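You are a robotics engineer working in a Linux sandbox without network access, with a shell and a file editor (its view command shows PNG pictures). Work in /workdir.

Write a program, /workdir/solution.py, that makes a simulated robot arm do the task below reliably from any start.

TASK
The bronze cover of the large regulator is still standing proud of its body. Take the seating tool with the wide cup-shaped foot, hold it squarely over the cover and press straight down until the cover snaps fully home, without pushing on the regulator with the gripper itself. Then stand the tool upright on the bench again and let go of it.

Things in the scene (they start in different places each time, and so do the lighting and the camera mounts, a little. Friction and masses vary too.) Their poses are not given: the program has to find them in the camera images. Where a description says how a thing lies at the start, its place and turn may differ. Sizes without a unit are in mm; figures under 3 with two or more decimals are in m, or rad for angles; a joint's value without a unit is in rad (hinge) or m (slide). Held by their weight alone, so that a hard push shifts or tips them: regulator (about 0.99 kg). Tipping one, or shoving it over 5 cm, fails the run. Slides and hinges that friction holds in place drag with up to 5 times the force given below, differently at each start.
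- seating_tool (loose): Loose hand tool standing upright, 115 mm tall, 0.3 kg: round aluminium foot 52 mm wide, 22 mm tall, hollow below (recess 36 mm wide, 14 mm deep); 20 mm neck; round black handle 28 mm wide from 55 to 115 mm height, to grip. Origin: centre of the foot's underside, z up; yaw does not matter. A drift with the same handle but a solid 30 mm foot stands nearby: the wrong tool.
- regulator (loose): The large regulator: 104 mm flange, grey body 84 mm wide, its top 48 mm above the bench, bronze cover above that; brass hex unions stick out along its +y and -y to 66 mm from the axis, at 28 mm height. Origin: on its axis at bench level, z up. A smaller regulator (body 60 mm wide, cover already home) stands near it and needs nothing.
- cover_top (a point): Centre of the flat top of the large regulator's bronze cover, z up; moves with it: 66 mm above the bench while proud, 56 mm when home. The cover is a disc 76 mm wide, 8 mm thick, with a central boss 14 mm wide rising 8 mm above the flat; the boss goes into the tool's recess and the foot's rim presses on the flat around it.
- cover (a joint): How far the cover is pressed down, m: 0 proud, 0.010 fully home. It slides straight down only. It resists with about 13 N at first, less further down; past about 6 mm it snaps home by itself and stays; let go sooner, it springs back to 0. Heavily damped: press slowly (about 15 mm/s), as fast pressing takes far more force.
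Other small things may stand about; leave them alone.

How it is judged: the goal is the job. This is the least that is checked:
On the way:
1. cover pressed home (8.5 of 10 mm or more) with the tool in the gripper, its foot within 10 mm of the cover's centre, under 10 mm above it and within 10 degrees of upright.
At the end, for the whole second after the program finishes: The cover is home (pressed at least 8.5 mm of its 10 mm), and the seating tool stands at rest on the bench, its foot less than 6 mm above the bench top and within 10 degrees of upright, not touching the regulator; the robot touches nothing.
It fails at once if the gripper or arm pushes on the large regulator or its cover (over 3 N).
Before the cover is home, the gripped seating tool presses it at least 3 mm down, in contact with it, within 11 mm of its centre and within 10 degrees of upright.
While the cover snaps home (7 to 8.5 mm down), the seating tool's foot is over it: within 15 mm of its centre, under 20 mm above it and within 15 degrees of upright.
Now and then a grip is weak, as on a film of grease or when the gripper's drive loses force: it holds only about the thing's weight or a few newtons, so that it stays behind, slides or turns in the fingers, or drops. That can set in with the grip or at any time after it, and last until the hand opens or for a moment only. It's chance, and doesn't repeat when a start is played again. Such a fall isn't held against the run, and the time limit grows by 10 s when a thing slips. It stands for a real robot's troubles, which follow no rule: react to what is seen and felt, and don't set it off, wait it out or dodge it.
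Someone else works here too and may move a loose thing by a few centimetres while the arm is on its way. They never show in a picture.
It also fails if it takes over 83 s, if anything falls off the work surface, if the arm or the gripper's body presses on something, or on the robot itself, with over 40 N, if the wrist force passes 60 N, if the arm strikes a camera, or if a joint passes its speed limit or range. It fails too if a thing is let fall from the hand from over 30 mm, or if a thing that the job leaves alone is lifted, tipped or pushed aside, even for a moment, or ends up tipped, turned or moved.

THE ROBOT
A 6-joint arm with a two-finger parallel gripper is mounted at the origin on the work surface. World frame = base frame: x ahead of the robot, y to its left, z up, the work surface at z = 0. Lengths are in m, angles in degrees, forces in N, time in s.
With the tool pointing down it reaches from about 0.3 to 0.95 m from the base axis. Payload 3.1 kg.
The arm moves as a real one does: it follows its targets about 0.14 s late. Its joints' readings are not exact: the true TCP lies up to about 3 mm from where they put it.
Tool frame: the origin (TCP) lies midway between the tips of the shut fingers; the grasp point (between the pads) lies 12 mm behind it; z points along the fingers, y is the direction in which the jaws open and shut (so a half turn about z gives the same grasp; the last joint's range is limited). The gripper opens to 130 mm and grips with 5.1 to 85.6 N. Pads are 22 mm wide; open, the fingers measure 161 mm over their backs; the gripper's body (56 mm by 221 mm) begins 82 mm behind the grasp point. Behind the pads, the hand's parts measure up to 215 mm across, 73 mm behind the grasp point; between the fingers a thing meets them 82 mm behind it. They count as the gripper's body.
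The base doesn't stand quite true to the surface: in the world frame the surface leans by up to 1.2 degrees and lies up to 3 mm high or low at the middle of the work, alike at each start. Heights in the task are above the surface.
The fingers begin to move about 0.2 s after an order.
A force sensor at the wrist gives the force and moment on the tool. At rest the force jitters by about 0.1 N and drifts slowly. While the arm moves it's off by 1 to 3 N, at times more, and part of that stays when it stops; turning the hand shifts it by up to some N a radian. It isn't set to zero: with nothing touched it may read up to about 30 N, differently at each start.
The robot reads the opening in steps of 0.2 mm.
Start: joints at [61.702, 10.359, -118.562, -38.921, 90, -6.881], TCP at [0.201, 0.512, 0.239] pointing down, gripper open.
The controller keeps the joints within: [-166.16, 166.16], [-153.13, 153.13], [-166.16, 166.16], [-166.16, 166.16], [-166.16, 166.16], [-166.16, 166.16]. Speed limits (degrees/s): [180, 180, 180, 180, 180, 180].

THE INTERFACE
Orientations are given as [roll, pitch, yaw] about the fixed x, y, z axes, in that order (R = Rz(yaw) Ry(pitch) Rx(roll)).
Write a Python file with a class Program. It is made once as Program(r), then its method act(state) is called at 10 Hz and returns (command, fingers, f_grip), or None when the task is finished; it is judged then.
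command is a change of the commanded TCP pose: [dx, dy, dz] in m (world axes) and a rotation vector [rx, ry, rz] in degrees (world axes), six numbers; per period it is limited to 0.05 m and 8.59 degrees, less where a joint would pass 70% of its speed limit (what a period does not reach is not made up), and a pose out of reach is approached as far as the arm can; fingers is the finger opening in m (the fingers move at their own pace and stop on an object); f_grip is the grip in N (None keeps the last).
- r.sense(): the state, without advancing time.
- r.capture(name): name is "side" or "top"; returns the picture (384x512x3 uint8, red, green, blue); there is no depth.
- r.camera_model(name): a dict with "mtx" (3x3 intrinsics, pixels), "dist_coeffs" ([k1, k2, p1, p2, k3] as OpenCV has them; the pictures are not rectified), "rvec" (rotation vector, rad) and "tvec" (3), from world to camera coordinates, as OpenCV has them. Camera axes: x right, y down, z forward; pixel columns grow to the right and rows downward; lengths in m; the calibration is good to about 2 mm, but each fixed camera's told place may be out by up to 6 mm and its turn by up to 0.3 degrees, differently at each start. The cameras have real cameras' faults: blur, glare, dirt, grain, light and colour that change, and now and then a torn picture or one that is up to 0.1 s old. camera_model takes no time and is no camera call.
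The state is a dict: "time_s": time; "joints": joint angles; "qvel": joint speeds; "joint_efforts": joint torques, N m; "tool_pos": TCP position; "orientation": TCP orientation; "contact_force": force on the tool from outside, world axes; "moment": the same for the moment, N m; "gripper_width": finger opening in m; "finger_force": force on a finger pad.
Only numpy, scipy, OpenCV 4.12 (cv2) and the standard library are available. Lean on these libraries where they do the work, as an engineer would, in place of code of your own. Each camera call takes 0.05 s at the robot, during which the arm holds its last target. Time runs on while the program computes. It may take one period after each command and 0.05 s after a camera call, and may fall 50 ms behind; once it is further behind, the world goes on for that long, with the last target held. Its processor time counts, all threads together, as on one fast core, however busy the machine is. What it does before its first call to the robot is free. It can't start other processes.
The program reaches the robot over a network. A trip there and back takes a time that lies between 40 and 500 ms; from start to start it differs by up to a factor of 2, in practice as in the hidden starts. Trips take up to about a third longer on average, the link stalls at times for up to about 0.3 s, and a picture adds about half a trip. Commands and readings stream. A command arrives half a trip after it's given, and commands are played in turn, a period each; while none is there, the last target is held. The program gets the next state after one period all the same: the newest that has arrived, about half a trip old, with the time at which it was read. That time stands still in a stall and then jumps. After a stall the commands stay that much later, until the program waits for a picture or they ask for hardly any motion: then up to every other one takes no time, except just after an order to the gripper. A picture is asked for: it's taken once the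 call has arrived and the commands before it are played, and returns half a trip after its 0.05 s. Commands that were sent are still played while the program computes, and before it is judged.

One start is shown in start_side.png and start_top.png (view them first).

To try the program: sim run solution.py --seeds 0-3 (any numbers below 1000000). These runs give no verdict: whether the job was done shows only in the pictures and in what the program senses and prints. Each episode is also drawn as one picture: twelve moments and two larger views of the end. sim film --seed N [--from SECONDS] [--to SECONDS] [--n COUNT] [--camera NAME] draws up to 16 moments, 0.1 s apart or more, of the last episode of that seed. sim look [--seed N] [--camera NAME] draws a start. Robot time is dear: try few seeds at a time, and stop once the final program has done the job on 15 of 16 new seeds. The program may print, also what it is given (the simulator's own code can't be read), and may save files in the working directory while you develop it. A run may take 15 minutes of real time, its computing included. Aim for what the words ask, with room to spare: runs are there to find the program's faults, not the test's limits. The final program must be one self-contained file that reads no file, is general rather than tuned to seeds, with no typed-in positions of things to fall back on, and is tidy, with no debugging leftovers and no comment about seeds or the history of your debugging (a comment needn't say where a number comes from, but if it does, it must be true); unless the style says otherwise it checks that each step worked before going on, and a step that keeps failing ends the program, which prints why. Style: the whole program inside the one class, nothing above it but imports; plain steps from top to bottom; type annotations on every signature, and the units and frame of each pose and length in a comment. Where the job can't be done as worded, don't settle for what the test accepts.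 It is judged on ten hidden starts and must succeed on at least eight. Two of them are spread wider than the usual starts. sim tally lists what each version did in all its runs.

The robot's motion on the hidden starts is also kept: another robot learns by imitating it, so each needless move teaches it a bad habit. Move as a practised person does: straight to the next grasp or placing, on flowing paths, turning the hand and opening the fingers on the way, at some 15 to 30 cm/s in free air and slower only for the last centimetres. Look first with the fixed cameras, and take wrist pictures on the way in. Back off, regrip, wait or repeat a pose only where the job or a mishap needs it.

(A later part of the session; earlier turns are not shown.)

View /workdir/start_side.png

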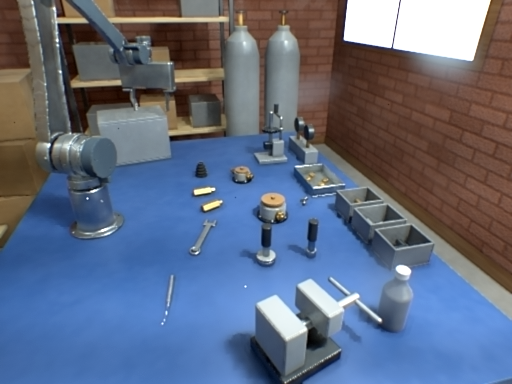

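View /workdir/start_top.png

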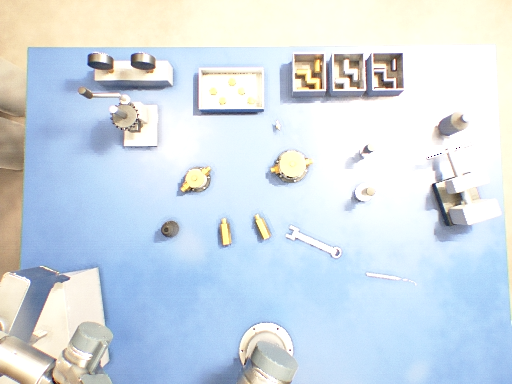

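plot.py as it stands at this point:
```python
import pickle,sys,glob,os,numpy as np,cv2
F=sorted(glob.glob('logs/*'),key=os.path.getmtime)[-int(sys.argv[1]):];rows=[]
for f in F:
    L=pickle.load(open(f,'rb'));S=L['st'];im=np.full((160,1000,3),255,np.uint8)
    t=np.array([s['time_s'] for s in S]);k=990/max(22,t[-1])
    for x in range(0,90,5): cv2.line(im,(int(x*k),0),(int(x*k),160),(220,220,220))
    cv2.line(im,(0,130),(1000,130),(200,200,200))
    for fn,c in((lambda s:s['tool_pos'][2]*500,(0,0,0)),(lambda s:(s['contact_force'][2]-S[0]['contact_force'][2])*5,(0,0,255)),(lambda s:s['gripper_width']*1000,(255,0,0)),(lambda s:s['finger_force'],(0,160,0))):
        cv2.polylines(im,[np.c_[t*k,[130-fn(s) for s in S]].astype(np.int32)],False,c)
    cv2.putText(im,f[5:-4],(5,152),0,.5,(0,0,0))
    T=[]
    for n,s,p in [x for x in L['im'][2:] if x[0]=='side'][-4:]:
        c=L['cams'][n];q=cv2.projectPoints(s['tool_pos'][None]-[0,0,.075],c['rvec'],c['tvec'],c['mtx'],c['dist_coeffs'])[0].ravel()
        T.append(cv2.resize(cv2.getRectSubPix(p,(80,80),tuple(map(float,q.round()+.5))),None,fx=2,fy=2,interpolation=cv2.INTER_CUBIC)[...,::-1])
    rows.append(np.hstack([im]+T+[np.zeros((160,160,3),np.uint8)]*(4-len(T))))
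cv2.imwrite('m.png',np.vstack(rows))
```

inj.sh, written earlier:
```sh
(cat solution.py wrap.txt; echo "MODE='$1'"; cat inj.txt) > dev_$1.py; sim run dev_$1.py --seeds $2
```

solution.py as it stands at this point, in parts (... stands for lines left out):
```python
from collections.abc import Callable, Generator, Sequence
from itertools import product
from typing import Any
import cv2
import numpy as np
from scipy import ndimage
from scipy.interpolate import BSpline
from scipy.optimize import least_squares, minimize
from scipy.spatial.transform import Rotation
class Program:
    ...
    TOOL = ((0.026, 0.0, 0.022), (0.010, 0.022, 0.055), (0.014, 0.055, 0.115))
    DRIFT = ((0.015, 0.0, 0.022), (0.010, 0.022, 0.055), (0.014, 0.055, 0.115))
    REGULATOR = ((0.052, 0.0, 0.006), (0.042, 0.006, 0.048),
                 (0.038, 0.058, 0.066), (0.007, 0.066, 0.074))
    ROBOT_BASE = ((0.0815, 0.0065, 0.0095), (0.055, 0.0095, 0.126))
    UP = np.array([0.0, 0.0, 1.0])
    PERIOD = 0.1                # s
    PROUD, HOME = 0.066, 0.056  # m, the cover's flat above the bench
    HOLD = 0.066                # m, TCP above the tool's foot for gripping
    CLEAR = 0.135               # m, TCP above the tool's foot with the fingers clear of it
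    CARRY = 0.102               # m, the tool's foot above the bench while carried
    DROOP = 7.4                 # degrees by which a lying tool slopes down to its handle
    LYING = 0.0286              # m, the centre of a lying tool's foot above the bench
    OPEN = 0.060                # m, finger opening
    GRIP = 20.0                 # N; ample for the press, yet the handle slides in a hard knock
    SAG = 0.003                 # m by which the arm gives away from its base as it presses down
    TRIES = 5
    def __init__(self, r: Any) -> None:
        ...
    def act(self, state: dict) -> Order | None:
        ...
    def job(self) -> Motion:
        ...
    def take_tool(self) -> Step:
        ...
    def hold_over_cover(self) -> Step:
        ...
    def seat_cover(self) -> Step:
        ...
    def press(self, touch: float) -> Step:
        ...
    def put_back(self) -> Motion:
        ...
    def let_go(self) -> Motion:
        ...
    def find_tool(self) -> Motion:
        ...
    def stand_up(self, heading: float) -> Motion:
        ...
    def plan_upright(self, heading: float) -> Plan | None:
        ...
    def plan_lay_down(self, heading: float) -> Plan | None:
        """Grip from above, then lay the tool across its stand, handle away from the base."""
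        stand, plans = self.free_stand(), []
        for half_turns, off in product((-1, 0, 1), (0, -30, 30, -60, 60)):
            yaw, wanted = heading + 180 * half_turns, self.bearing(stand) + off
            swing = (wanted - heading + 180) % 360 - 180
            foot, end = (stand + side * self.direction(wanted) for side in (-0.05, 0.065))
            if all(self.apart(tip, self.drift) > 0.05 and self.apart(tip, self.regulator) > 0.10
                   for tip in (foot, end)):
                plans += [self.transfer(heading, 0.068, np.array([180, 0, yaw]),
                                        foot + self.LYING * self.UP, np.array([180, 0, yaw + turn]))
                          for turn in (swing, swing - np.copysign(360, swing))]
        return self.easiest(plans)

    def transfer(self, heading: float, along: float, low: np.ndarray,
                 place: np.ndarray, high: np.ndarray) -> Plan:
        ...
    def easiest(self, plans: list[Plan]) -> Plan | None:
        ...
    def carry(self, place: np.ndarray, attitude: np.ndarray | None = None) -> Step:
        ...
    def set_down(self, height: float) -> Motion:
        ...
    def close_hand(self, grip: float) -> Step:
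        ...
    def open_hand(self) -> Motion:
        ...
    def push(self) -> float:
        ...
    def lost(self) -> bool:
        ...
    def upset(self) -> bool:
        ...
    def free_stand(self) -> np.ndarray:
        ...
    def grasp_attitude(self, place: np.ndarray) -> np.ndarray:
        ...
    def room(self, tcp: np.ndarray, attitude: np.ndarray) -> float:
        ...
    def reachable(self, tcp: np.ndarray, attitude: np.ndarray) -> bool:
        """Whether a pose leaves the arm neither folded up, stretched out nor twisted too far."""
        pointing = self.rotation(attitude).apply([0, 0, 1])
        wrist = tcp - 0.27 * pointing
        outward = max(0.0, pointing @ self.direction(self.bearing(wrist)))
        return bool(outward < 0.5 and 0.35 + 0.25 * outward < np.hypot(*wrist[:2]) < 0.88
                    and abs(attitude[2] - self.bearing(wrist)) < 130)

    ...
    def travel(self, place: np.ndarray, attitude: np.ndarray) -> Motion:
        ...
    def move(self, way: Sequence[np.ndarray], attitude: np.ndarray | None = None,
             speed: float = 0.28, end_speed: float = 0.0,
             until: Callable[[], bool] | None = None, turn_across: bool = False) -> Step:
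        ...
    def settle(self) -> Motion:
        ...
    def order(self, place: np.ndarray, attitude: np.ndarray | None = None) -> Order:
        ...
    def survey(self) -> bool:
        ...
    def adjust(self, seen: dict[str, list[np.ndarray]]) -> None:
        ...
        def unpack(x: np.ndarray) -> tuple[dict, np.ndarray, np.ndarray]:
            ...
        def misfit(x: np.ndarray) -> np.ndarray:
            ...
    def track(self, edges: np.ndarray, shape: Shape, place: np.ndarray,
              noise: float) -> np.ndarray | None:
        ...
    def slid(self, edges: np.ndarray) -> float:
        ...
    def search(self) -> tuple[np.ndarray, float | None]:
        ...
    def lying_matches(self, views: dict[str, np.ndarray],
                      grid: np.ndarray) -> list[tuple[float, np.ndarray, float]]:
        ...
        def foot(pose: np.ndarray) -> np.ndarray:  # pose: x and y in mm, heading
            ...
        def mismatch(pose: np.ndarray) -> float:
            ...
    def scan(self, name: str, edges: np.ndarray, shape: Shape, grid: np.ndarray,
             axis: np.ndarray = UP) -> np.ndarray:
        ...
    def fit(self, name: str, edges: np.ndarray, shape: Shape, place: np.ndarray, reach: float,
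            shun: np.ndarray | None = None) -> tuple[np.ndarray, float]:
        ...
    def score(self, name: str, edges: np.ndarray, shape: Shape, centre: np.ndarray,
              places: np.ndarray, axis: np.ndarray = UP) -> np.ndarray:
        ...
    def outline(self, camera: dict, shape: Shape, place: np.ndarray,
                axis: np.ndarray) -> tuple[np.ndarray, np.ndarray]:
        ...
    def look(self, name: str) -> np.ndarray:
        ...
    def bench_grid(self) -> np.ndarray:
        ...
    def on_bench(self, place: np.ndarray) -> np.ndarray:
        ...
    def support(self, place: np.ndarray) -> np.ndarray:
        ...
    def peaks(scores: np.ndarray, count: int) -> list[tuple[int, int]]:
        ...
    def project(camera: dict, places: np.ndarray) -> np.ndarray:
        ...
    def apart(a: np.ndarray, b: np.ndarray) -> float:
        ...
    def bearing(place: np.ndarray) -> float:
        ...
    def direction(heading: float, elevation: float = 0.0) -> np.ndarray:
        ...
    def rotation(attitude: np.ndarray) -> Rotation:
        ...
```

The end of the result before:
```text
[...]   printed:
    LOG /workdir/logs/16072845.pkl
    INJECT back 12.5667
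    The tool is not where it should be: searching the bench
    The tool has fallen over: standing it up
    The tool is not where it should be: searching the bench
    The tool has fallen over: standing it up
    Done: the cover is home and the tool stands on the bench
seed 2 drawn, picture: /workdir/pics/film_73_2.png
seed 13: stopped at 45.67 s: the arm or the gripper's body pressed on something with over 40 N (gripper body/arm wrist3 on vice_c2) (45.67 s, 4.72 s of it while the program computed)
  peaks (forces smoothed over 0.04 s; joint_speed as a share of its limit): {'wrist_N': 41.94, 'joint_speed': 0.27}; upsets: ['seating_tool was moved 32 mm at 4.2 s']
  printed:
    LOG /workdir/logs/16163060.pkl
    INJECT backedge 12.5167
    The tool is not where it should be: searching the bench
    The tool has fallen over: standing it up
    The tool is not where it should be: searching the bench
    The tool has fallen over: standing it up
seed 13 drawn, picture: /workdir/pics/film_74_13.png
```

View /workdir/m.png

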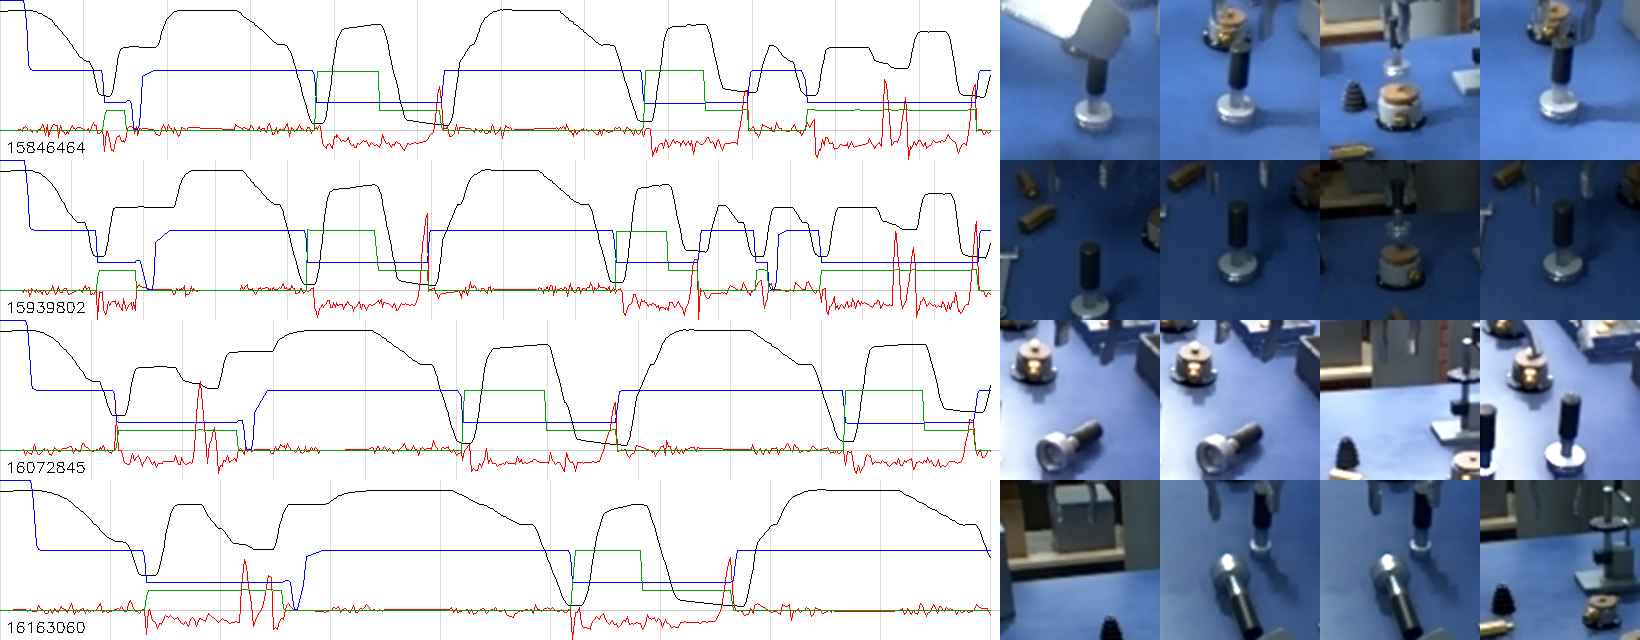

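```bash
cd /workdir; python3 - <<'E'
s=open('solution.py').read()
def rep(a,b):
    global s
    assert s.count(a)==1,a
    s=s.replace(a,b)
rep('''        for half_turns, off in product((-1, 0, 1), (0, -30, 30, -60, 60)):
            yaw, wanted = heading + 180 * half_turns, self.bearing(stand) + off
''','''        for half_turns, off in product((-1, 0, 1), range(-90, 91, 15)):
            yaw, wanted = heading + 180 * half_turns, self.bearing(stand) + off
            regrip = stand + 0.02 * self.direction(wanted, 30), np.array([180, 40, wanted])
            if not self.reachable(*regrip) or self.room(*regrip) < 0.015:
                continue
''')
rep('''        """Whether a pose leaves the arm neither folded up, stretched out nor twisted too far."""
''','''        """Whether the arm can take a pose without folding up, stretching or twisting too far.

        A leaning hand must also keep its wrist from the bench's sides, where tall things stand.
        """
''')
rep('''        outward = max(0.0, pointing''','''        if abs(attitude[1]) > 25 and abs(wrist[1]) > 0.47:
            return False
        outward = max(0.0, pointing''')
open('solution.py','w').write(s)
E
(bash inj.sh backedge 13; bash inj.sh drop 11) | grep -v "1 run"; python3 plot.py 2
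```

View /workdir/m.png

```text
seed 13: ran (21.33 s, 2.52 s of it while the program computed)
  peaks (forces smoothed over 0.04 s; joint_speed as a share of its limit): {'wrist_N': 9.91, 'joint_speed': 0.22}; upsets: ['seating_tool was moved 32 mm at 4.1 s']
  printed:
    LOG /workdir/logs/16247570.pkl
    INJECT backedge 12.5167
    The tool is not where it should be: searching the bench
    The tool has fallen over: standing it up
    Stopped: the fallen tool lies where the hand cannot get at it
seed 13 drawn, picture: /workdir/pics/film_75_13.png
seed 11: ran (73.74 s, 6.45 s of it while the program computed)
  peaks (forces smoothed over 0.04 s; joint_speed as a share of its limit): {'wrist_N': 13.07, 'joint_speed': 0.37}
  printed:
    LOG /workdir/logs/16283083.pkl
    INJECT drop 7.475
    The tool is not where it should be: searching the bench
    The tool has fallen over: standing it up
    The tool is not where it should be: searching the bench
    The tool has fallen over: standing it up
    The tool is not where it should be: searching the bench
    The tool has fallen over: standing it up
    The grip did not hold: taking the tool again
    Done: the cover is home and the tool stands on the bench
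seed 11 drawn, picture: /workdir/pics/film_76_11.png
```

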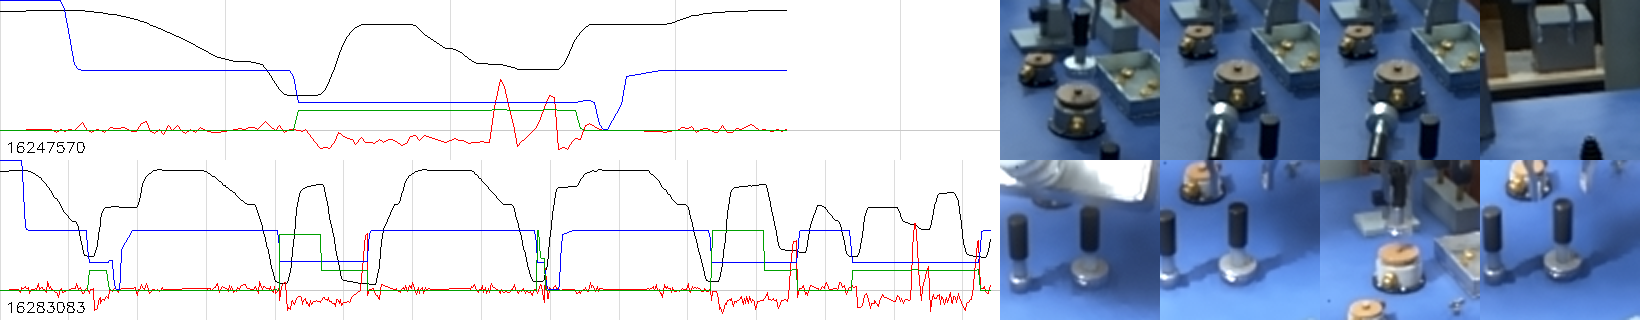

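```bash
cd /workdir; sim run solution.py --seeds 1000-1015 > final.txt; grep -v drawn final.txt; python3 - <<'E'
import re,cv2,numpy as np
F=re.findall(r'picture: (\S+)',open('final.txt').read());T=[]
for f in F:
    im=cv2.imread(f)[675:,600:][170:350,220:430]
    im=cv2.resize(im,None,fx=2.3,fy=2.3,interpolation=cv2.INTER_CUBIC);cv2.putText(im,f[-8:-4],(5,405),0,.7,(255,255,255),2);T.append(im)
cv2.imwrite('m.png',np.vstack([np.hstack(T[i:i+4]) for i in range(0,len(T)//4*4,4)]));print(len(F))
E
```

View /workdir/m.png

```text
seed 1000: ran (17.71 s, 0.6 s of it while the program computed)
  peaks (forces smoothed over 0.04 s; joint_speed as a share of its limit): {'wrist_N': 21.39, 'joint_speed': 0.32}; upsets: ['seating_tool was moved 30 mm at 3.8 s']
  printed:
    Done: the cover is home and the tool stands on the bench
seed 1001: ran (20.56 s, 0.61 s of it while the program computed)
  peaks (forces smoothed over 0.04 s; joint_speed as a share of its limit): {'wrist_N': 14.61, 'joint_speed': 0.28}; upsets: ['seating_tool was moved 31 mm at 4.9 s']
  printed:
    Done: the cover is home and the tool stands on the bench
seed 1002: ran (16.93 s, 0.68 s of it while the program computed)
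  peaks (forces smoothed over 0.04 s; joint_speed as a share of its limit): {'wrist_N': 14.23, 'joint_speed': 0.34}
  printed:
    Done: the cover is home and the tool stands on the bench
seed 1003: ran (18.41 s, 0.68 s of it while the program computed)
  peaks (forces smoothed over 0.04 s; joint_speed as a share of its limit): {'wrist_N': 10.8, 'joint_speed': 0.22}; upsets: ['seating_tool was moved 34 mm at 4.0 s']
  printed:
    Done: the cover is home and the tool stands on the bench
seed 1004: ran (19.34 s, 0.57 s of it while the program computed)
  peaks (forces smoothed over 0.04 s; joint_speed as a share of its limit): {'wrist_N': 11.75, 'joint_speed': 0.24}; upsets: ['seating_tool was moved 32 mm at 4.5 s']
  printed:
    Done: the cover is home and the tool stands on the bench
seed 1005: ran (20.23 s, 0.64 s of it while the program computed)
  peaks (forces smoothed over 0.04 s; joint_speed as a share of its limit): {'wrist_N': 13.99, 'joint_speed': 0.22}
  printed:
    Done: the cover is home and the tool stands on the bench
seed 1006: ran (16.88 s, 0.6 s of it while the program computed)
  peaks (forces smoothed over 0.04 s; joint_speed as a share of its limit): {'wrist_N': 16.86, 'joint_speed': 0.27}; upsets: ['seating_tool was moved 27 mm at 4.2 s']
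  printed:
    Done: the cover is home and the tool stands on the bench
seed 1007: ran (16.5 s, 0.6 s of it while the program computed)
  peaks (forces smoothed over 0.04 s; joint_speed as a share of its limit): {'wrist_N': 11.58, 'joint_speed': 0.21}; upsets: ['seating_tool was moved 19 mm at 3.7 s']
  printed:
    Done: the cover is home and the tool stands on the bench
seed 1008: ran (19.72 s, 0.62 s of it while the program computed)
  peaks (forces smoothed over 0.04 s; joint_speed as a share of its limit): {'wrist_N': 15.95, 'joint_speed': 0.29}; upsets: ['seating_tool was moved 19 mm at 4.7 s']
  printed:
    Done: the cover is home and the tool stands on the bench
seed 1009: ran (28.28 s, 0.57 s of it while the program computed)
  peaks (forces smoothed over 0.04 s; joint_speed as a share of its limit): {'wrist_N': 11.64, 'joint_speed': 0.21}; upsets: ['seating_tool was moved 32 mm at 4.4 s']
  printed:
    The grip did not hold: taking the tool again
    The grip did not hold: taking the tool again
    Done: the cover is home and the tool stands on the bench
seed 1010: ran (18.92 s, 0.57 s of it while the program computed)
  peaks (forces smoothed over 0.04 s; joint_speed as a share of its limit): {'wrist_N': 14.31, 'joint_speed': 0.27}
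  printed:
    Done: the cover is home and the tool stands on the bench
seed 1011: ran (16.92 s, 0.64 s of it while the program computed)
  peaks (forces smoothed over 0.04 s; joint_speed as a share of its limit): {'wrist_N': 12.63, 'joint_speed': 0.22}; upsets: ['seating_tool was moved 32 mm at 4.3 s']
  printed:
    Done: the cover is home and the tool stands on the bench
seed 1012: ran (16.92 s, 0.72 s of it while the program computed)
  peaks (forces smoothed over 0.04 s; joint_speed as a share of its limit): {'wrist_N': 9.58, 'joint_speed': 0.2}
  printed:
    Done: the cover is home and the tool stands on the bench
seed 1013: ran (20.15 s, 0.68 s of it while the program computed)
  peaks (forces smoothed over 0.04 s; joint_speed as a share of its limit): {'wrist_N': 12.14, 'joint_speed': 0.31}; upsets: ['seating_tool was moved 30 mm at 4.5 s']
  printed:
    Done: the cover is home and the tool stands on the bench
seed 1014: ran (17.42 s, 0.58 s of it while the program computed)
  peaks (forces smoothed over 0.04 s; joint_speed as a share of its limit): {'wrist_N': 10.9, 'joint_speed': 0.21}
  printed:
    Done: the cover is home and the tool stands on the bench
seed 1015: ran (17.04 s, 0.66 s of it while the program computed)
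  peaks (forces smoothed over 0.04 s; joint_speed as a share of its limit): {'wrist_N': 11.23, 'joint_speed': 0.2}; upsets: ['seating_tool was moved 29 mm at 4.4 s']
  printed:
    Done: the cover is home and the tool stands on the bench
16 run
16
```

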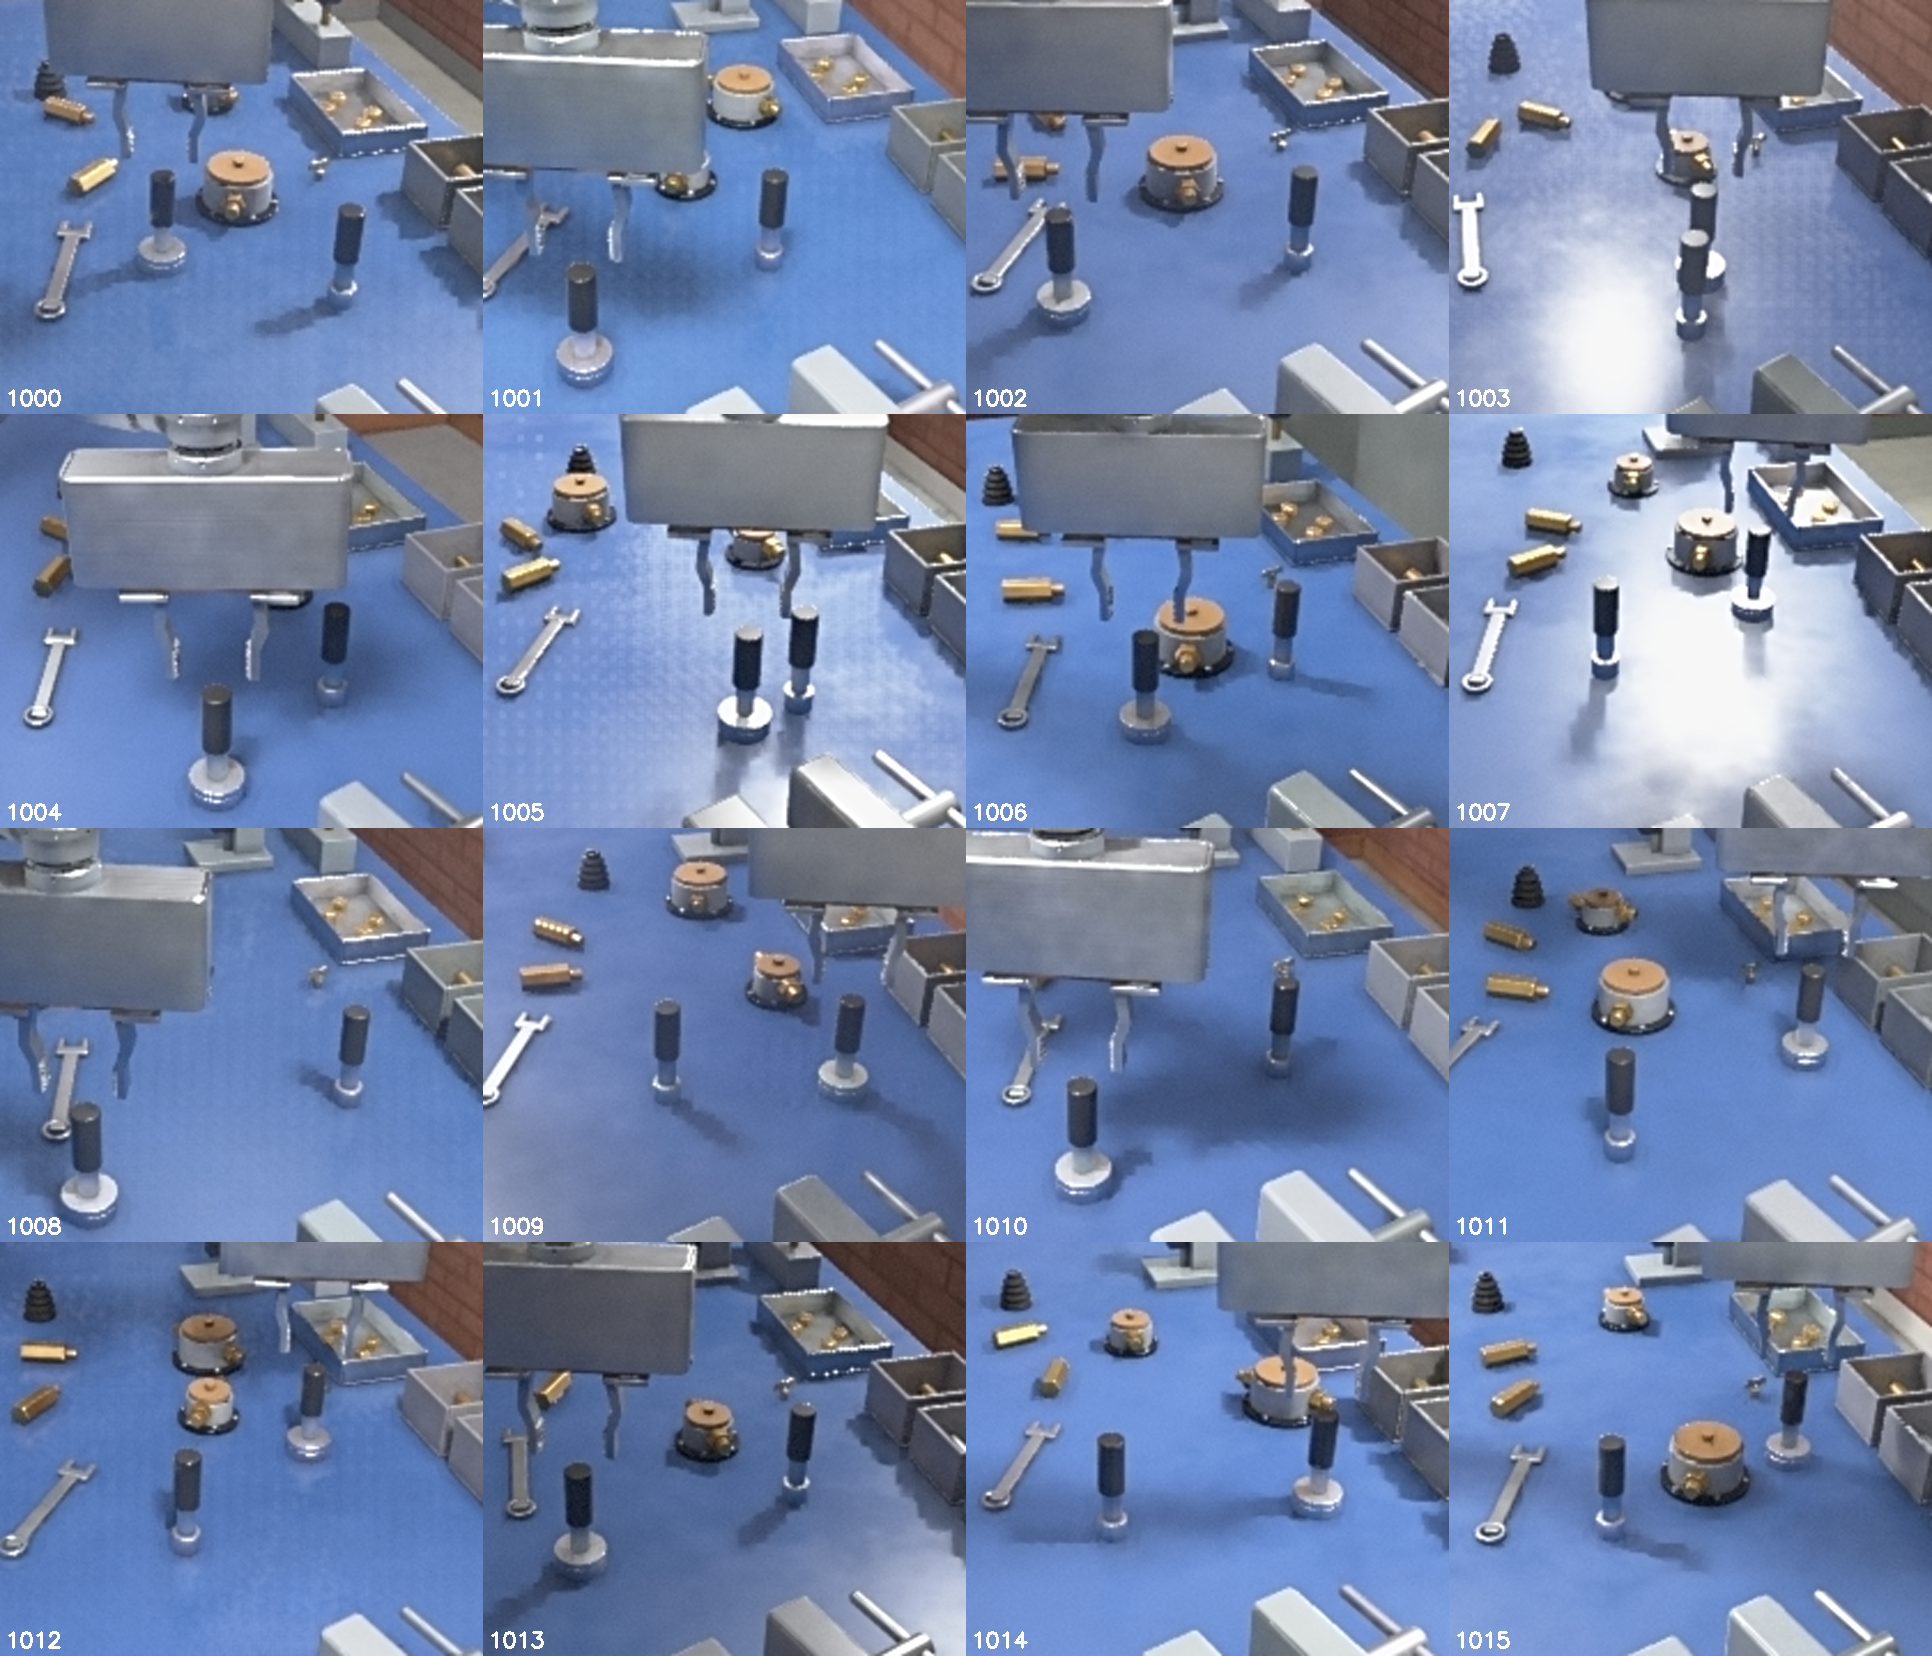

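```bash
cd /workdir; sim film --seed 1009 --from 6 --to 21 --n 16 --camera side; cp $(ls -t pics/part*1009* | head -1) m.png; sim tally; python3 - <<'E'
import ast
t=ast.parse(open('solution.py').read())
print([type(n).__name__ for n in t.body],[n.name for n in ast.walk(t) if isinstance(n,ast.FunctionDef) and (n.returns is None or any(a.annotation is None and a.arg!='self' for a in n.args.args))])
E
grep -n -i -E "seed|debug|open\(" solution.py; wc -l solution.py
```

View /workdir/m.png

```text
picture: /workdir/pics/part_1_1009.png
versions 1-10: 65 runs
version 11, dev_edge.py: 1 runs, on seeds 8; peak wrist force 5 N, highest fall 59 mm, largest shift of a thing to be left alone 0 mm
version 12, dev_hover.py: 1 runs, on seeds 7; peak wrist force 14 N, highest fall 0 mm, largest shift of a thing to be left alone 0 mm
version 13, dev_back.py: 1 runs, on seeds 2; peak wrist force 14 N, highest fall 24 mm, largest shift of a thing to be left alone 0 mm
version 14, dev_backedge.py: 1 runs, on seeds 13; peak wrist force 10 N, highest fall 50 mm, largest shift of a thing to be left alone 0 mm
version 15, dev_low.py: 1 runs, on seeds 3; peak wrist force 18 N, highest fall 20 mm, largest shift of a thing to be left alone 0 mm
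version 16, dev_drop.py: 1 runs, on seeds 6; peak wrist force 10 N, highest fall 79 mm, largest shift of a thing to be left alone 0 mm
version 17, dev_edge.py: 1 runs, on seeds 8; peak wrist force 16 N, highest fall 56 mm, largest shift of a thing to be left alone 0 mm
version 18, dev_back.py: 1 runs, on seeds 2; peak wrist force 14 N, highest fall 49 mm, largest shift of a thing to be left alone 0 mm
version 19, dev_backedge.py: 1 runs, on seeds 13; peak wrist force 42 N, highest fall 50 mm, largest shift of a thing to be left alone 0 mm
version 20, dev_backedge.py: 1 runs, on seeds 13; peak wrist force 10 N, highest fall 50 mm, largest shift of a thing to be left alone 0 mm
version 21, dev_drop.py: 1 runs, on seeds 11; peak wrist force 13 N, highest fall 69 mm, largest shift of a thing to be left alone 0 mm
version 22, solution.py as it stands: 16 runs, on seeds 1000-1015; peak wrist force 21 N, highest fall 0 mm, largest shift of a thing to be left alone 0 mm
['ImportFrom', 'ImportFrom', 'ImportFrom', 'Import', 'Import', 'ImportFrom', 'ImportFrom', 'ImportFrom', 'ImportFrom', 'ClassDef'] []
724 solution.py
```

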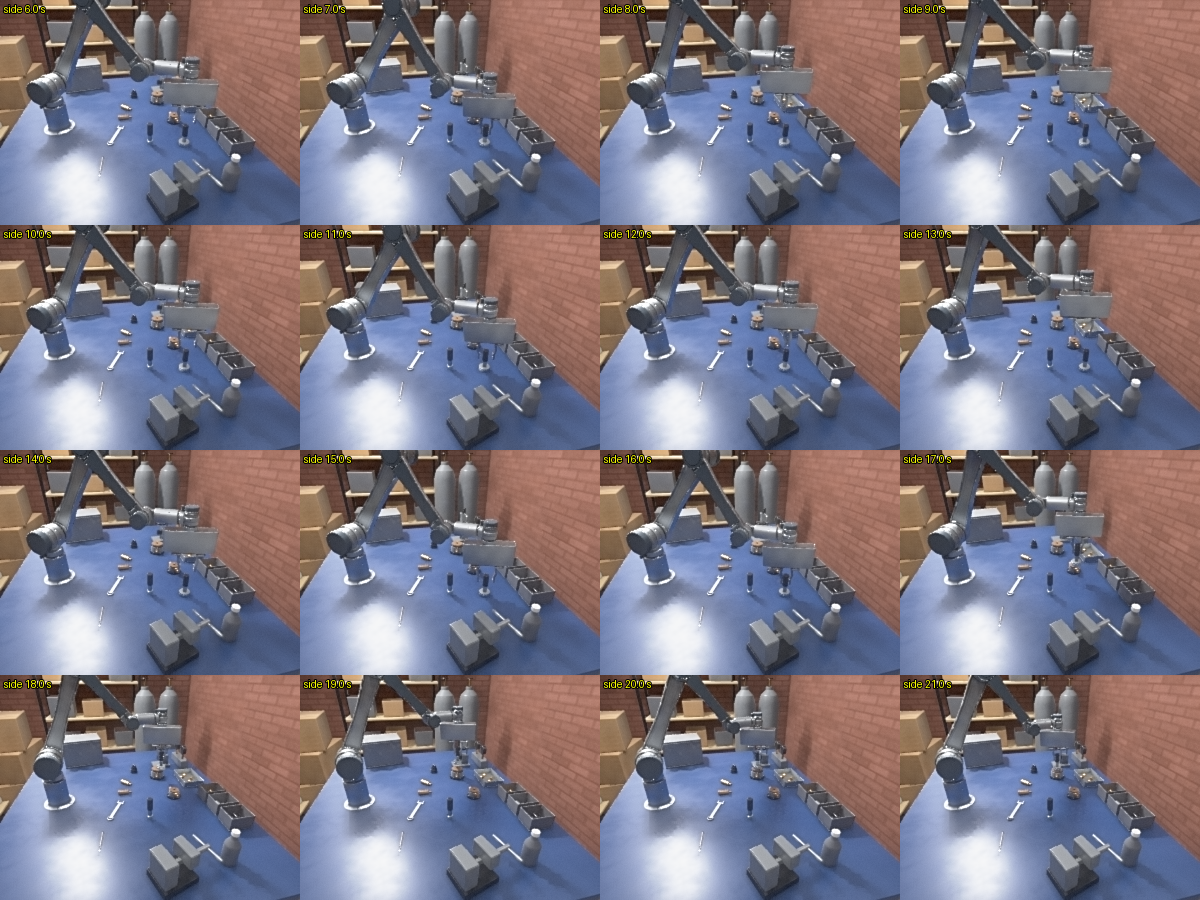

